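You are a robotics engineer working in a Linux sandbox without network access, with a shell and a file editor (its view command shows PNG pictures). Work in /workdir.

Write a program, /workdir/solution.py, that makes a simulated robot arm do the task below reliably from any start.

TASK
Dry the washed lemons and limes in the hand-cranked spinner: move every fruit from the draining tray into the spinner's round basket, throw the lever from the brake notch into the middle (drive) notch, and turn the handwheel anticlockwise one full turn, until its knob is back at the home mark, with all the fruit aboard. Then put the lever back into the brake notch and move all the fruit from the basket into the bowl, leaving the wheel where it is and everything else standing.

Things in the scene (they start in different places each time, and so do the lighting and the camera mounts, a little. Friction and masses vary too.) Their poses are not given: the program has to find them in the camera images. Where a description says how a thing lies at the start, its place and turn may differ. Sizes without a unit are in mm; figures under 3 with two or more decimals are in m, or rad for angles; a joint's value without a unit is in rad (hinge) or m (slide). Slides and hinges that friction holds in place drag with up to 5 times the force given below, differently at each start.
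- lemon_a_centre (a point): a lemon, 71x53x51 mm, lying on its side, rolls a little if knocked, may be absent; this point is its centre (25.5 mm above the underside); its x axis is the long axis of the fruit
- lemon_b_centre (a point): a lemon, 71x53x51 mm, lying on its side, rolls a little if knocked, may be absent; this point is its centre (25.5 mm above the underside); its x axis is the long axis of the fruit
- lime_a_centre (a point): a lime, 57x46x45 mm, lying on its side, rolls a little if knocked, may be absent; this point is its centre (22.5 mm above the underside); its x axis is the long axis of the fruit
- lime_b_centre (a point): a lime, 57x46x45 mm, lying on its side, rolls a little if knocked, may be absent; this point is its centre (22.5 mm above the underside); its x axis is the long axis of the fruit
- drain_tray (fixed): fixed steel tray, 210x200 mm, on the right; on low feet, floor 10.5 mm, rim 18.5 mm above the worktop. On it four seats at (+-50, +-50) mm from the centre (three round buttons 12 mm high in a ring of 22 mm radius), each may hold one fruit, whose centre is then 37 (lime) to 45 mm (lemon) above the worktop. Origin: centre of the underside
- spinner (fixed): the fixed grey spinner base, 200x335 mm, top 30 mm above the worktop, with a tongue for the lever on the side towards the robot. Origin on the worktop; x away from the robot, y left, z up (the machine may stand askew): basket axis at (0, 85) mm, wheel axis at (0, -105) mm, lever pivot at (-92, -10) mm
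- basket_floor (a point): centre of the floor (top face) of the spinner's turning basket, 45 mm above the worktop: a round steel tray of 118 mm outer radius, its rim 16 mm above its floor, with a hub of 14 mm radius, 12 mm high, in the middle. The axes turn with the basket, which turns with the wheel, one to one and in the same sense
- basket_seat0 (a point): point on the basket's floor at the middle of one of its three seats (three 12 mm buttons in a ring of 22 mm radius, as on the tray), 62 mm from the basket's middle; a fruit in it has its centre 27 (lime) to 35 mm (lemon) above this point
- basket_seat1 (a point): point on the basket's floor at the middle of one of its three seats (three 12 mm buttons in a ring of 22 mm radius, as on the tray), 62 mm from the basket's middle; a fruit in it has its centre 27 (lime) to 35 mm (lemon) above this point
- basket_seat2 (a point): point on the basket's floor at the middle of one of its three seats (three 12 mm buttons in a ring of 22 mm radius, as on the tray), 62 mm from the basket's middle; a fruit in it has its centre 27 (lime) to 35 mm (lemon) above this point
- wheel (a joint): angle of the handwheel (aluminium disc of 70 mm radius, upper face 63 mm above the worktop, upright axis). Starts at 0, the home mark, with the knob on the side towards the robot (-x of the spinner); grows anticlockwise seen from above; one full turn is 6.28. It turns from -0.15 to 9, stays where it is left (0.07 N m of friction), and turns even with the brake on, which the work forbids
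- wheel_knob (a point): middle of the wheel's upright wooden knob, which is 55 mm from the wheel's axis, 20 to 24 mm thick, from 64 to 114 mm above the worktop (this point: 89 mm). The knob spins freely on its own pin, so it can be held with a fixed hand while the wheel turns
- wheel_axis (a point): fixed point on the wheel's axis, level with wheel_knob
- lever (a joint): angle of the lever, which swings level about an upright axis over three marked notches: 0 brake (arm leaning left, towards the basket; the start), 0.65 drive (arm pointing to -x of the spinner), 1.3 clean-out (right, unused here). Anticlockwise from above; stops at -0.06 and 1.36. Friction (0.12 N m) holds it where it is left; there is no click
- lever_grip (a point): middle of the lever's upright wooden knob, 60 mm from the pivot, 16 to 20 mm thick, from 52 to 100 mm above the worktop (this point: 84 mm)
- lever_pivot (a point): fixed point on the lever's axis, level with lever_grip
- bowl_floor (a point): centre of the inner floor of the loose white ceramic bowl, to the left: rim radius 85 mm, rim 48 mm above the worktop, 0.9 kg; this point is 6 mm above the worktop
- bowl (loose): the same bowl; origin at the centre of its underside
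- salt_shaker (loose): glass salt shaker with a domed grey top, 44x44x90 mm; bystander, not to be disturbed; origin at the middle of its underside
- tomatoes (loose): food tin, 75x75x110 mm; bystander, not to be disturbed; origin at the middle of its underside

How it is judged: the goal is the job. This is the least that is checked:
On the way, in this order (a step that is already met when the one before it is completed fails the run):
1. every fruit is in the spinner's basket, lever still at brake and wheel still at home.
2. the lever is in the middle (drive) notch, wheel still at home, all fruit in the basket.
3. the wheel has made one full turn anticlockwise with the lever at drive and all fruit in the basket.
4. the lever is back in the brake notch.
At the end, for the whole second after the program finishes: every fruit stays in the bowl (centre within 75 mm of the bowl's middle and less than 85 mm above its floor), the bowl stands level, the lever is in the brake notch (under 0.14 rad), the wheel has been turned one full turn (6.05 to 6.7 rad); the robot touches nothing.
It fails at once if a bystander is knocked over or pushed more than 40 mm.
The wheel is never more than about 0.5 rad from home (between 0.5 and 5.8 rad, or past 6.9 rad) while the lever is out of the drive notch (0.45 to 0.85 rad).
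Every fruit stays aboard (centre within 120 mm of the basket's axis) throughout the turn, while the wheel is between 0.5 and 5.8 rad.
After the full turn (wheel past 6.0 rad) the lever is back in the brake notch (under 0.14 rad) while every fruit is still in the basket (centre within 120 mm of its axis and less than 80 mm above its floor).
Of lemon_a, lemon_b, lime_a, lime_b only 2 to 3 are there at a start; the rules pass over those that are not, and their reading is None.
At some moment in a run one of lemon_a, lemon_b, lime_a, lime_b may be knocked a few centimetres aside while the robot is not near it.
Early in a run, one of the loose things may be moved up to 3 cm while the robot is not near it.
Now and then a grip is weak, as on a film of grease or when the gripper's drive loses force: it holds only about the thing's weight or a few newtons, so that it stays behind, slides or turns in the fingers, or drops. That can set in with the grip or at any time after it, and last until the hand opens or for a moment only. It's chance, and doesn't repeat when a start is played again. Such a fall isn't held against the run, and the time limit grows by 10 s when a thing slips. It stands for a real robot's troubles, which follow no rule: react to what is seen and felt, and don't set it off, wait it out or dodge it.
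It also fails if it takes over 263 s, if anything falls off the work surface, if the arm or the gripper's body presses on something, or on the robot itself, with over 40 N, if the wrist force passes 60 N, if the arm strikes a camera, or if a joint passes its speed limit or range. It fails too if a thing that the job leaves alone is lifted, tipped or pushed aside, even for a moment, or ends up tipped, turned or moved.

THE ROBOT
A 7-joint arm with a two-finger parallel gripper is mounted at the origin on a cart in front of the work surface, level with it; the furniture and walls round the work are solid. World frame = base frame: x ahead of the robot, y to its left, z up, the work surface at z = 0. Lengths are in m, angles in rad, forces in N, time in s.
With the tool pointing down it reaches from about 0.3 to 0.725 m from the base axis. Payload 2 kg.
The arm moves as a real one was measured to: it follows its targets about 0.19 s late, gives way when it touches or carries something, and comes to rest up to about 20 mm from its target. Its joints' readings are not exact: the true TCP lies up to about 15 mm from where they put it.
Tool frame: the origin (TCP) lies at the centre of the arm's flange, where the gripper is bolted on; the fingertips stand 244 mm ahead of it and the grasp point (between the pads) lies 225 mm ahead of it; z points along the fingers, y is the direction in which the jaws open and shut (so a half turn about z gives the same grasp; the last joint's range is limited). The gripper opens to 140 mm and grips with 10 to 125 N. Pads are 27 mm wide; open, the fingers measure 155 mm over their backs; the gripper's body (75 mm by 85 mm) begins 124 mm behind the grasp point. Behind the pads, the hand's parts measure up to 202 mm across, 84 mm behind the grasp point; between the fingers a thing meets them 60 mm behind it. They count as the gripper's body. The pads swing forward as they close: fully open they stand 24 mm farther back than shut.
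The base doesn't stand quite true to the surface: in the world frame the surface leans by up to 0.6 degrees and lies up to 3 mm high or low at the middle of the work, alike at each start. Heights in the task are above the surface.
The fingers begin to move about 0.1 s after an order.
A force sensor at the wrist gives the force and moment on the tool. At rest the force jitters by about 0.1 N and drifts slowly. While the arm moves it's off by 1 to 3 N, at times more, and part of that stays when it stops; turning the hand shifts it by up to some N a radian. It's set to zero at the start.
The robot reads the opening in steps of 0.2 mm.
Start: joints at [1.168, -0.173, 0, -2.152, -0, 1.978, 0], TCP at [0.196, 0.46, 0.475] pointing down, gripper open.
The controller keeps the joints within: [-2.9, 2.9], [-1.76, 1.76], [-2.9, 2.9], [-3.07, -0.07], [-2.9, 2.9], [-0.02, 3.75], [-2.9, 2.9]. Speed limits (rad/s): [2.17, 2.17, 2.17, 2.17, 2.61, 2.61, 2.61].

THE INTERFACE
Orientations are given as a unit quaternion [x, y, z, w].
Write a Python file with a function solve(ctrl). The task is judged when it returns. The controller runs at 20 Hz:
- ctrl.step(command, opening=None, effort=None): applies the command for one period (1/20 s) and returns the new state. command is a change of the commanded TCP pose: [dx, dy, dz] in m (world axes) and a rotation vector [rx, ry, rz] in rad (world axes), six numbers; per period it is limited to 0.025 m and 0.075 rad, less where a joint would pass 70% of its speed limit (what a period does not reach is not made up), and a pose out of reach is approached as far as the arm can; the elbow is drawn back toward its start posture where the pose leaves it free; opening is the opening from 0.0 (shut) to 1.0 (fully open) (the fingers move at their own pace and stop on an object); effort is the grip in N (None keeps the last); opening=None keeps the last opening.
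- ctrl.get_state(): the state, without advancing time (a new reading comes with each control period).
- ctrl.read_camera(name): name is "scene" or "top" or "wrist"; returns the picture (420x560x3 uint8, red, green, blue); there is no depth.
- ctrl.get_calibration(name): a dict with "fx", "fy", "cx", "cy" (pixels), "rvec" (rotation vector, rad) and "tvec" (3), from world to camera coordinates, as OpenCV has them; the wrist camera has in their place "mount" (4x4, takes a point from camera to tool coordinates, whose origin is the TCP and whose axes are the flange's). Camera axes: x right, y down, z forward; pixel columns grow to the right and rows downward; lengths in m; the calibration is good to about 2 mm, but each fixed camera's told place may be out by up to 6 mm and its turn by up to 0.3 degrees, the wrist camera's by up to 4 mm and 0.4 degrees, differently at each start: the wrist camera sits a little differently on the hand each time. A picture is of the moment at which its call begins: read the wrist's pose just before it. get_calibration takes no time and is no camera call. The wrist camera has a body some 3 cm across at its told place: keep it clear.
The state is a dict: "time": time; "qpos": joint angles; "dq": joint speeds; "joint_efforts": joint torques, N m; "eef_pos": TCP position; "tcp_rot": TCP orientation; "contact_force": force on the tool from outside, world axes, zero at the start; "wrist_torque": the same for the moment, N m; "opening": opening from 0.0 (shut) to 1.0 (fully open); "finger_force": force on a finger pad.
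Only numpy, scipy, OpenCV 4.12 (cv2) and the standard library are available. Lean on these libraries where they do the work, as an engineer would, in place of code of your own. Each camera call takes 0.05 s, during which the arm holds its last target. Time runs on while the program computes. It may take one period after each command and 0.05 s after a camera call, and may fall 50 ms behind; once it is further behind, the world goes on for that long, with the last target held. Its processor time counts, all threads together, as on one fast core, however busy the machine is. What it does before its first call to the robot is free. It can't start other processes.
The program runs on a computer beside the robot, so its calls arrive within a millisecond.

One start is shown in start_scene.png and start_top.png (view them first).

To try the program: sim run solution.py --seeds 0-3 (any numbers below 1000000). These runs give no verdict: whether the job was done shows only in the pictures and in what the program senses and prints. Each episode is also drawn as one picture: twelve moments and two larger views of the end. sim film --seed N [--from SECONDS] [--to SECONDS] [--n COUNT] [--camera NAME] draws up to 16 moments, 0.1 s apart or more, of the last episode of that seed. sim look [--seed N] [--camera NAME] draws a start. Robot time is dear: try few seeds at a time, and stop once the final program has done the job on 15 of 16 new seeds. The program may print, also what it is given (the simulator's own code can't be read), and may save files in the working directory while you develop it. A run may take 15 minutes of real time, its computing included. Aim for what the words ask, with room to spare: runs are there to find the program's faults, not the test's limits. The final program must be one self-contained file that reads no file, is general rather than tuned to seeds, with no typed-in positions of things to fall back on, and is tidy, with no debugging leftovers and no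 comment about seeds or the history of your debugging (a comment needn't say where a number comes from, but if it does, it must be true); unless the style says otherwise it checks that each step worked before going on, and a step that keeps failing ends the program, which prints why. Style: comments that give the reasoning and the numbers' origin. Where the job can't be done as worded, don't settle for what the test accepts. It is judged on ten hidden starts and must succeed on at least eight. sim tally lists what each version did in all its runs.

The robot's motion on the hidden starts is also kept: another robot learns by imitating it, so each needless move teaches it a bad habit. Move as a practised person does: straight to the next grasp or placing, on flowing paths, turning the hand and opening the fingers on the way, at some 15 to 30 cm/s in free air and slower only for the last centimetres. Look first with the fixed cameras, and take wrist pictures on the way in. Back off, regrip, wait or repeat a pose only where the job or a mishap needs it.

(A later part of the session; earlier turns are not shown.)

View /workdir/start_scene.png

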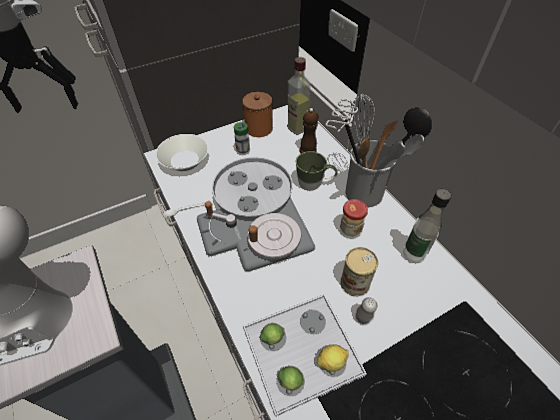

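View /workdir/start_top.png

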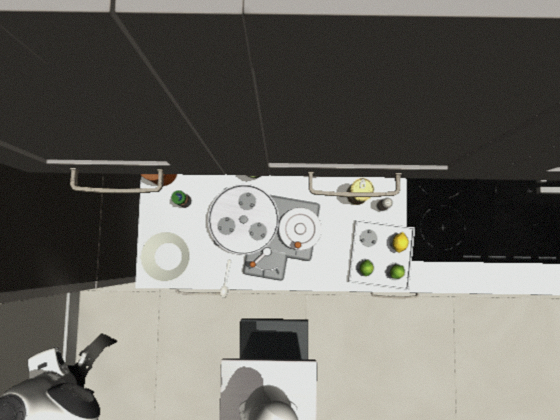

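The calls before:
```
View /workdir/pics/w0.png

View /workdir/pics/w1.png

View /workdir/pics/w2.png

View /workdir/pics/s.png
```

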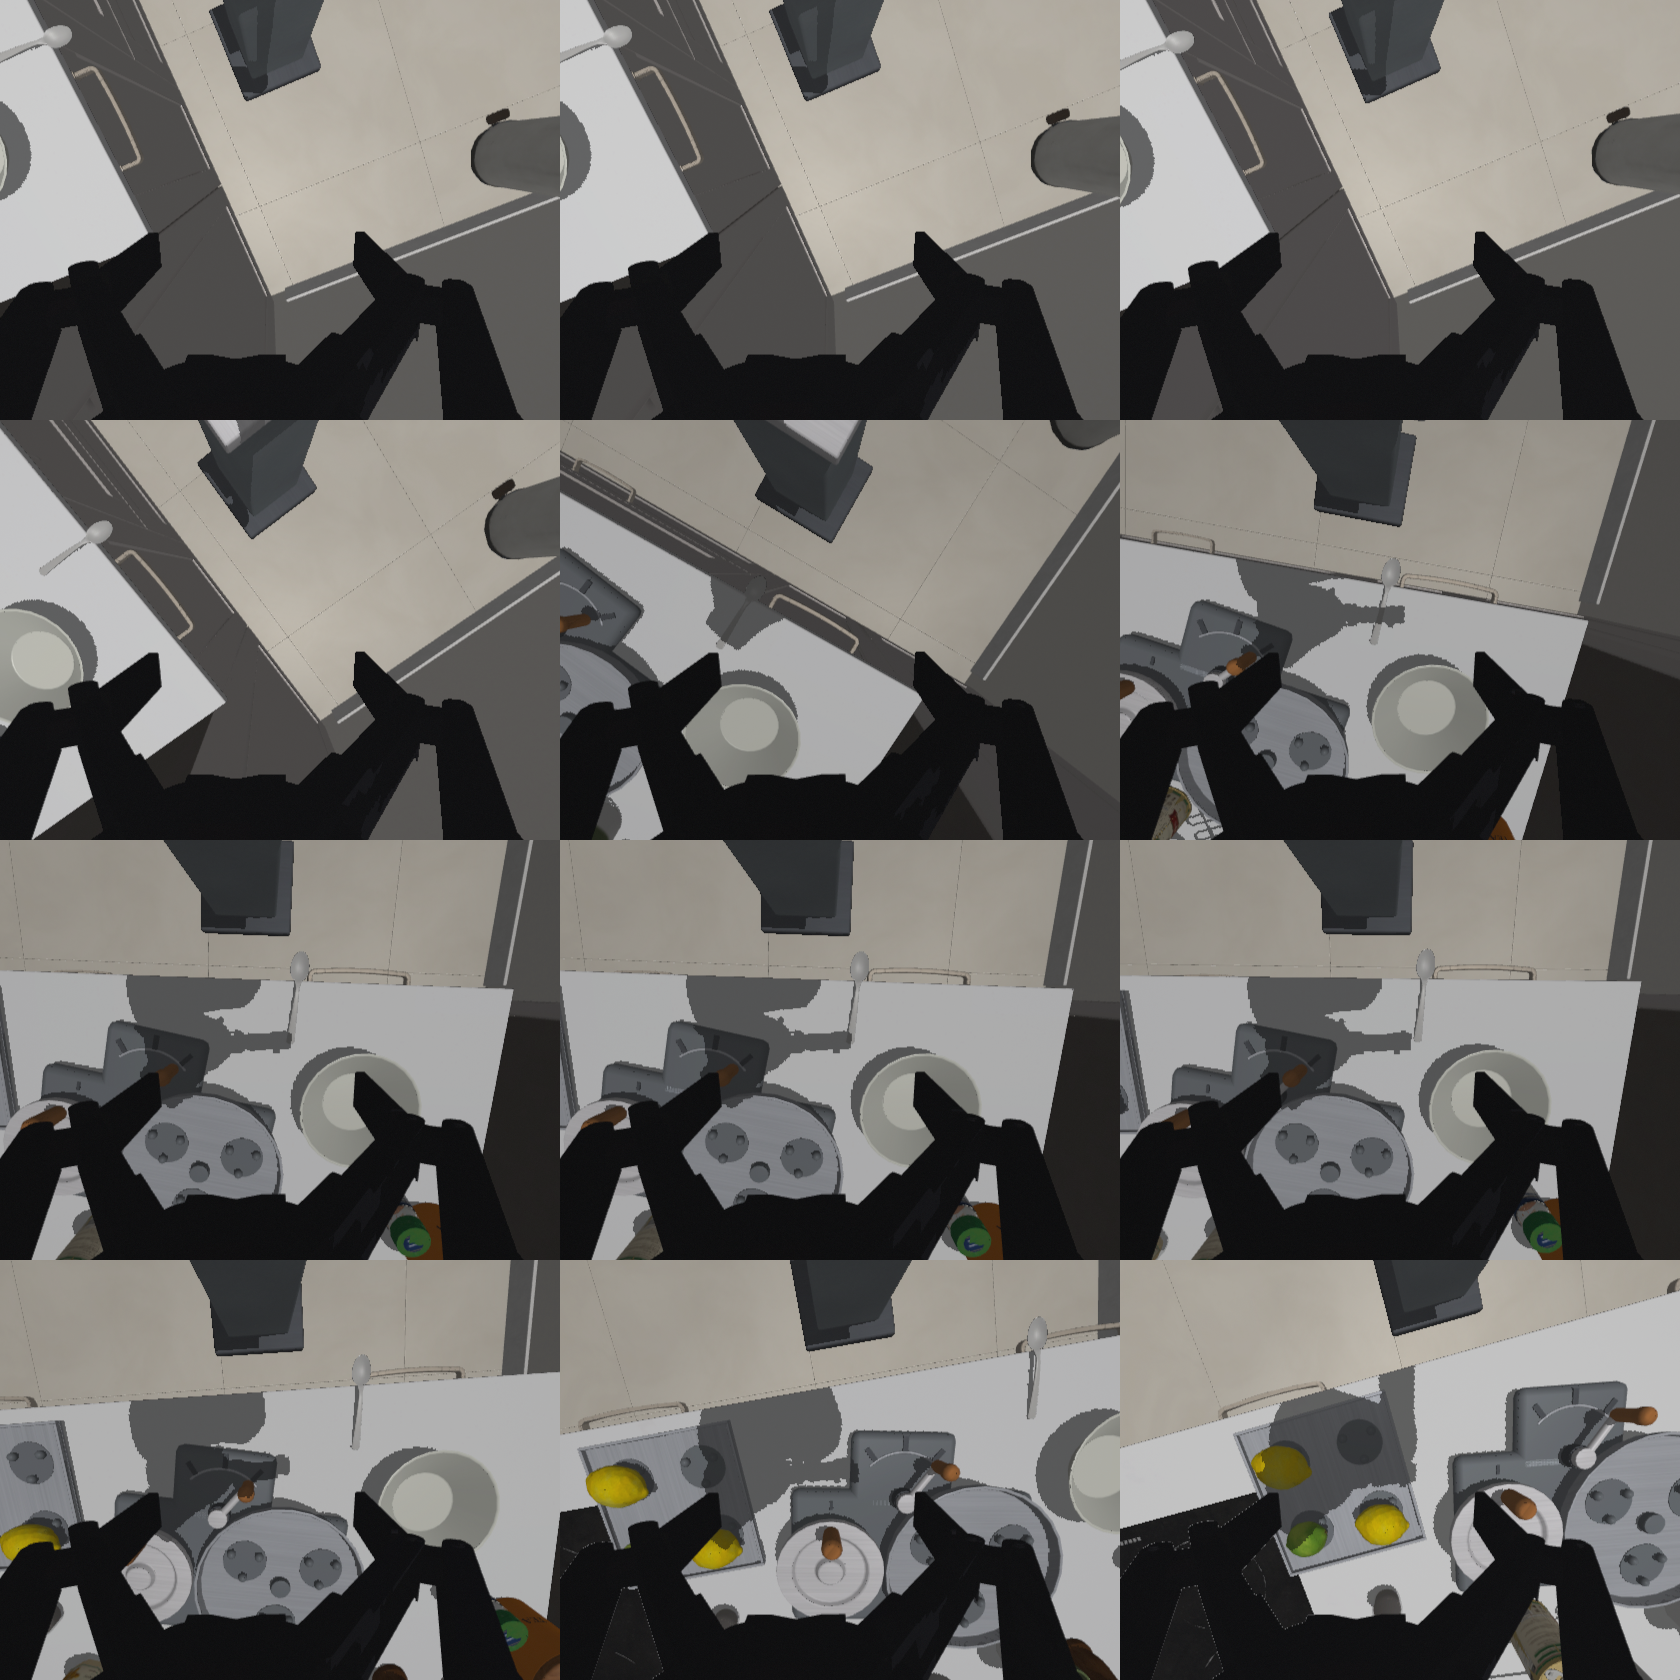

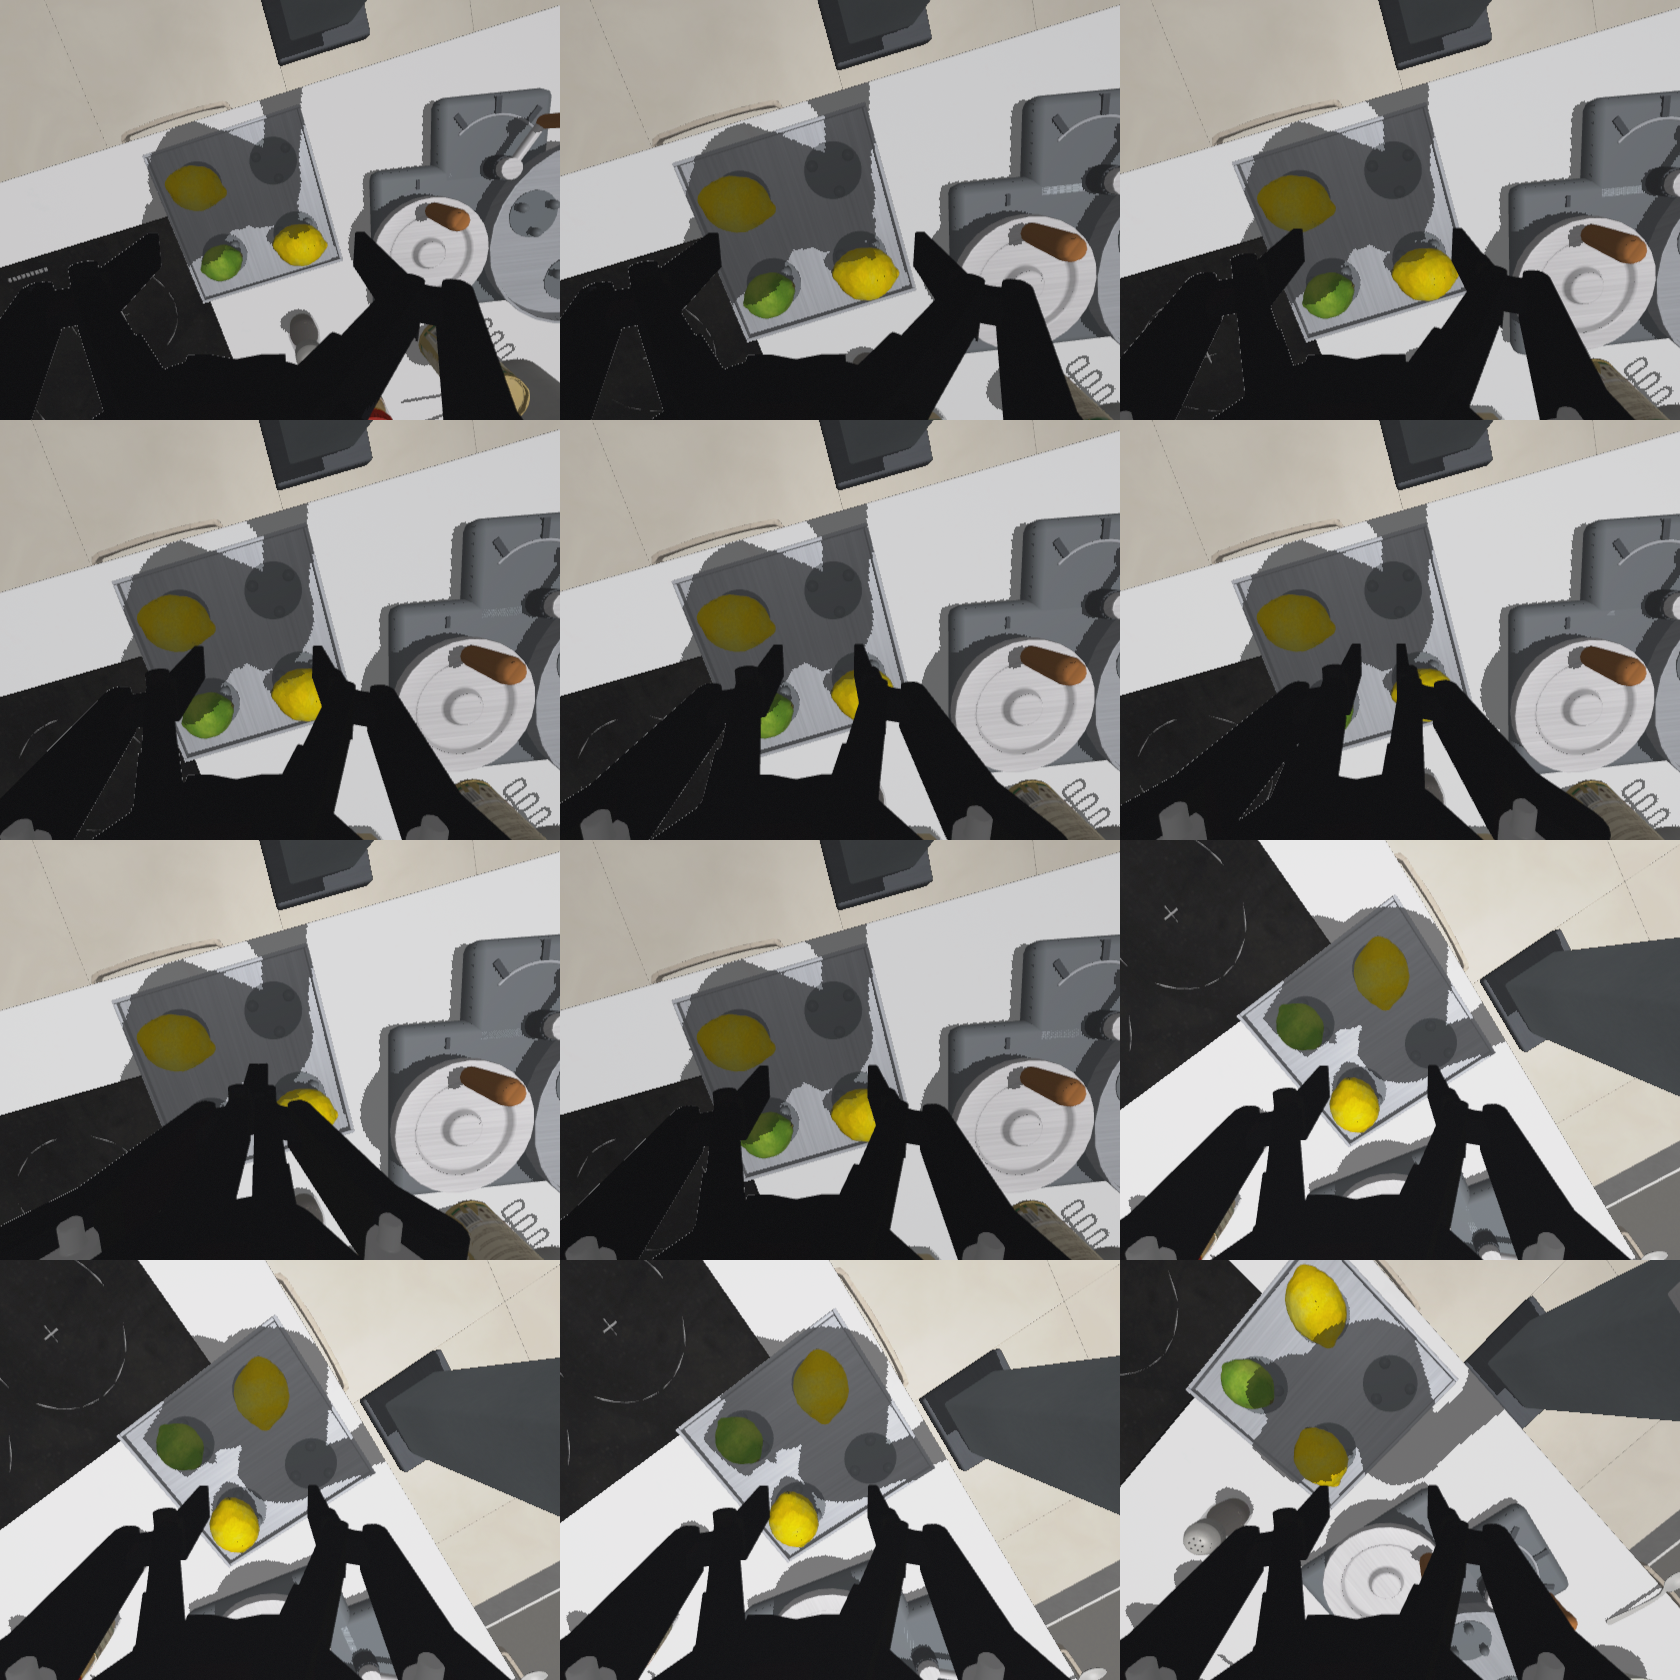

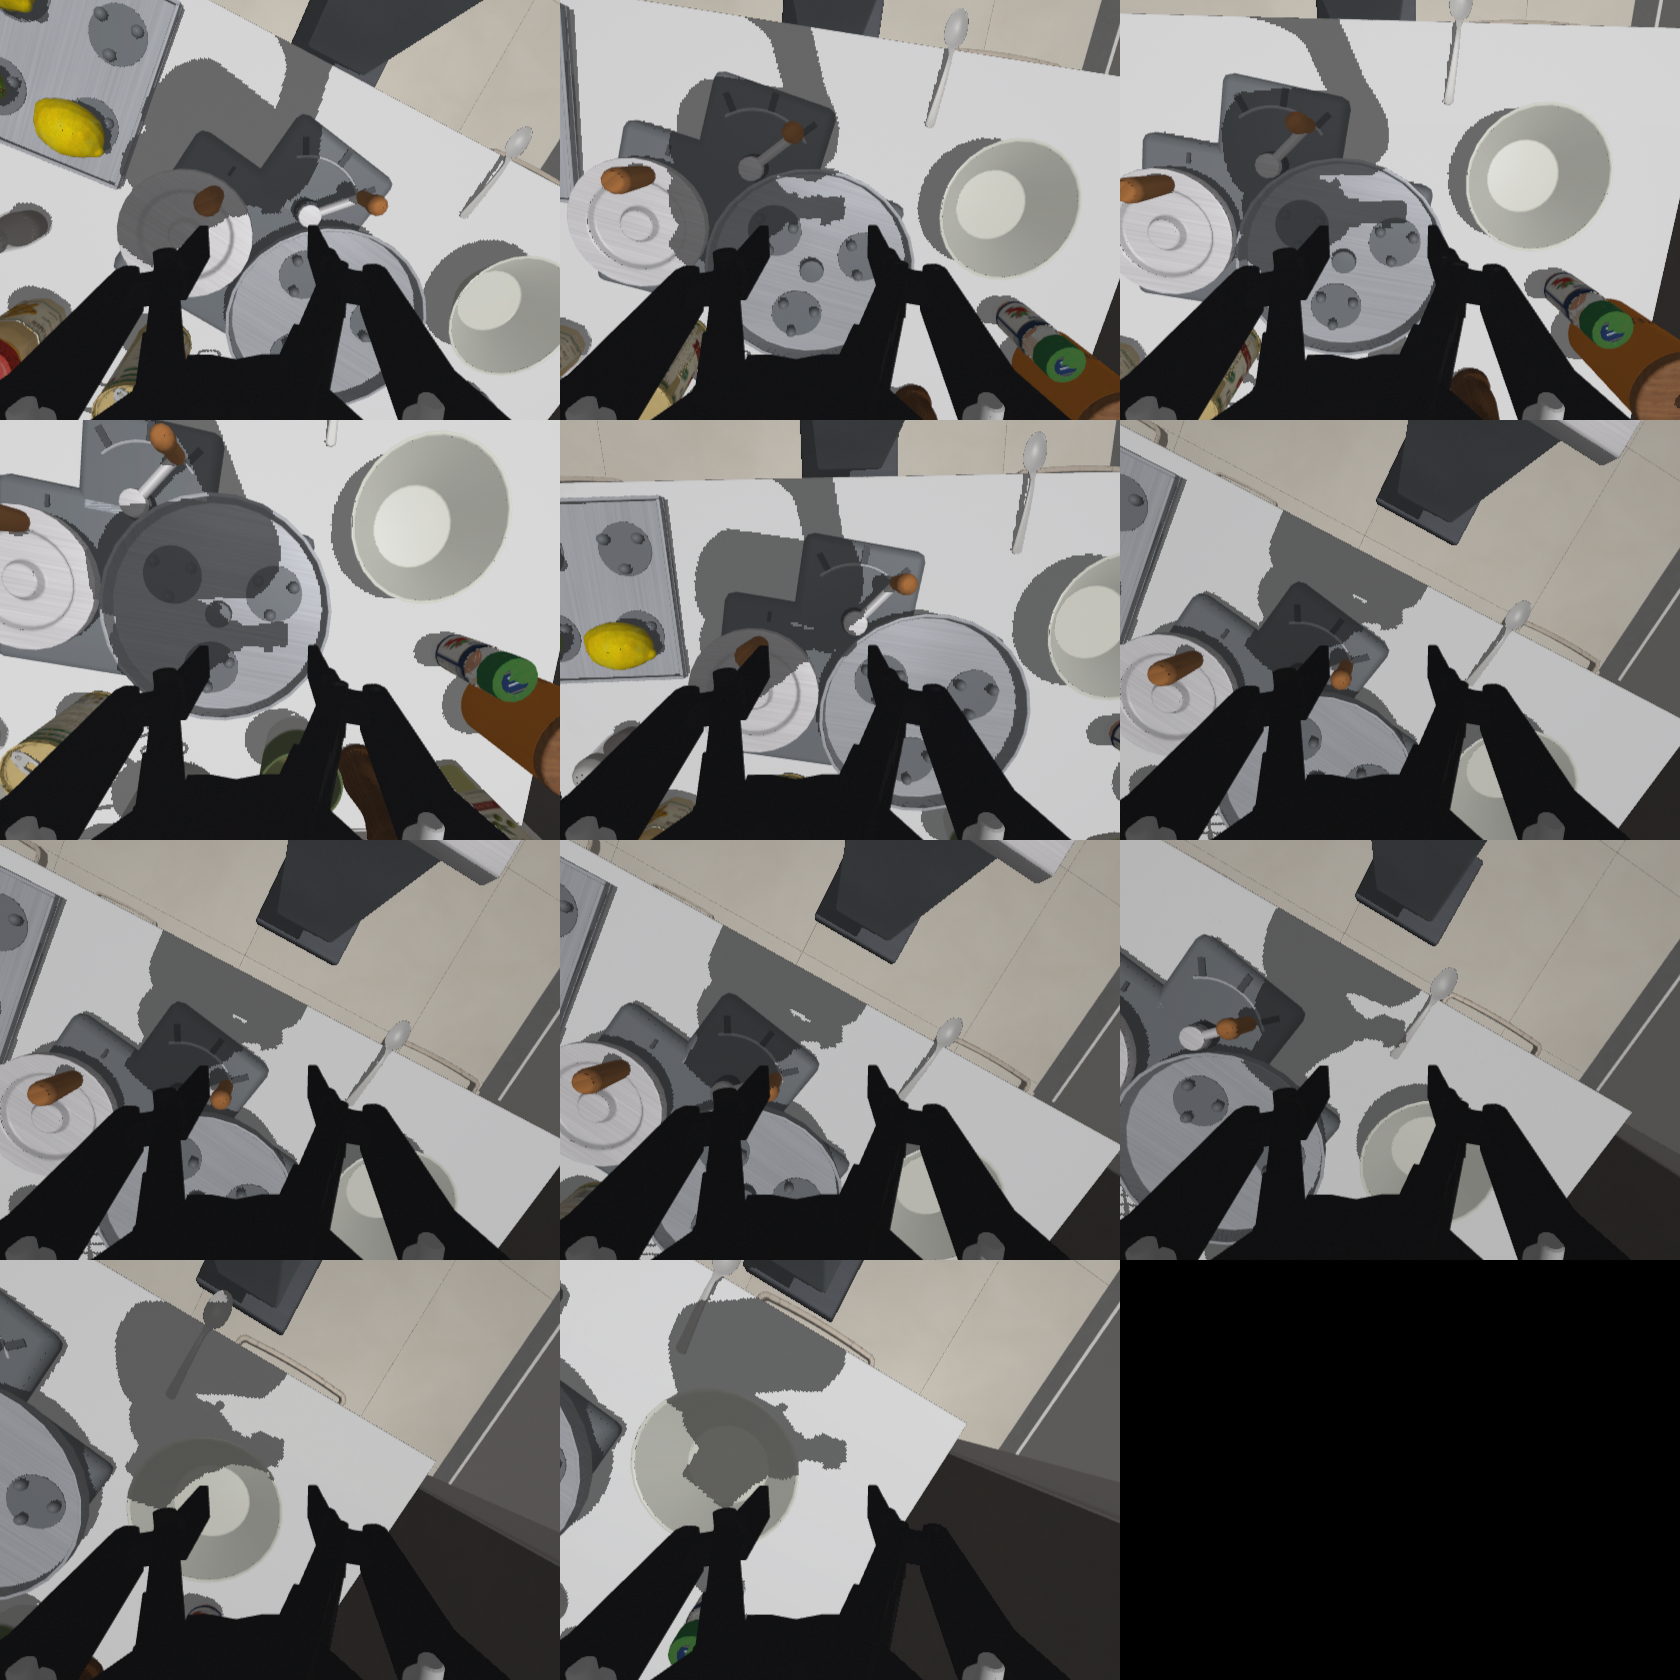

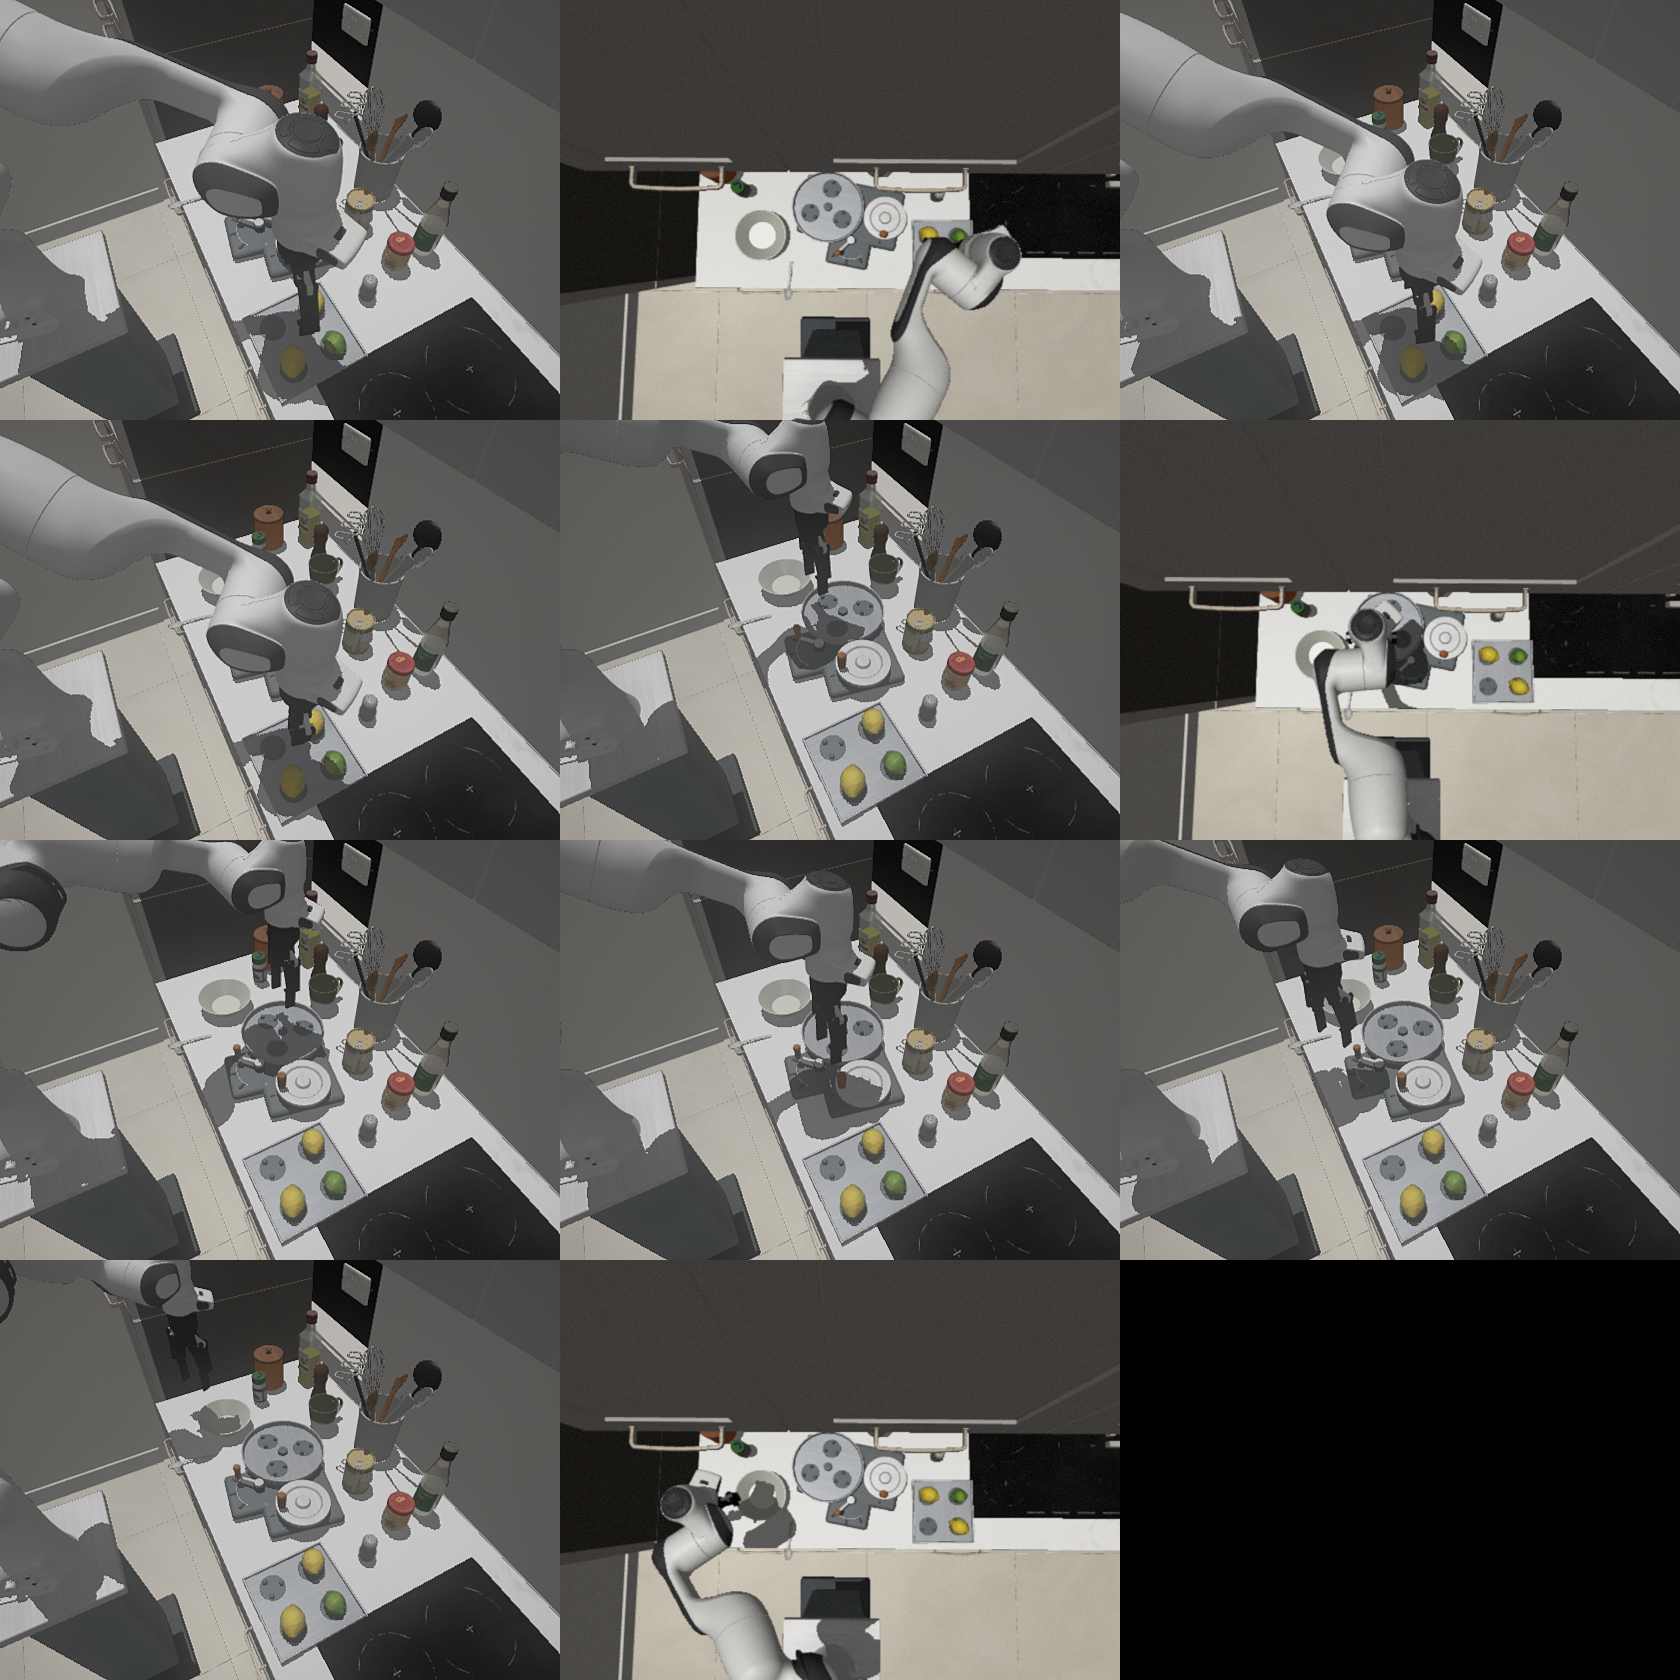

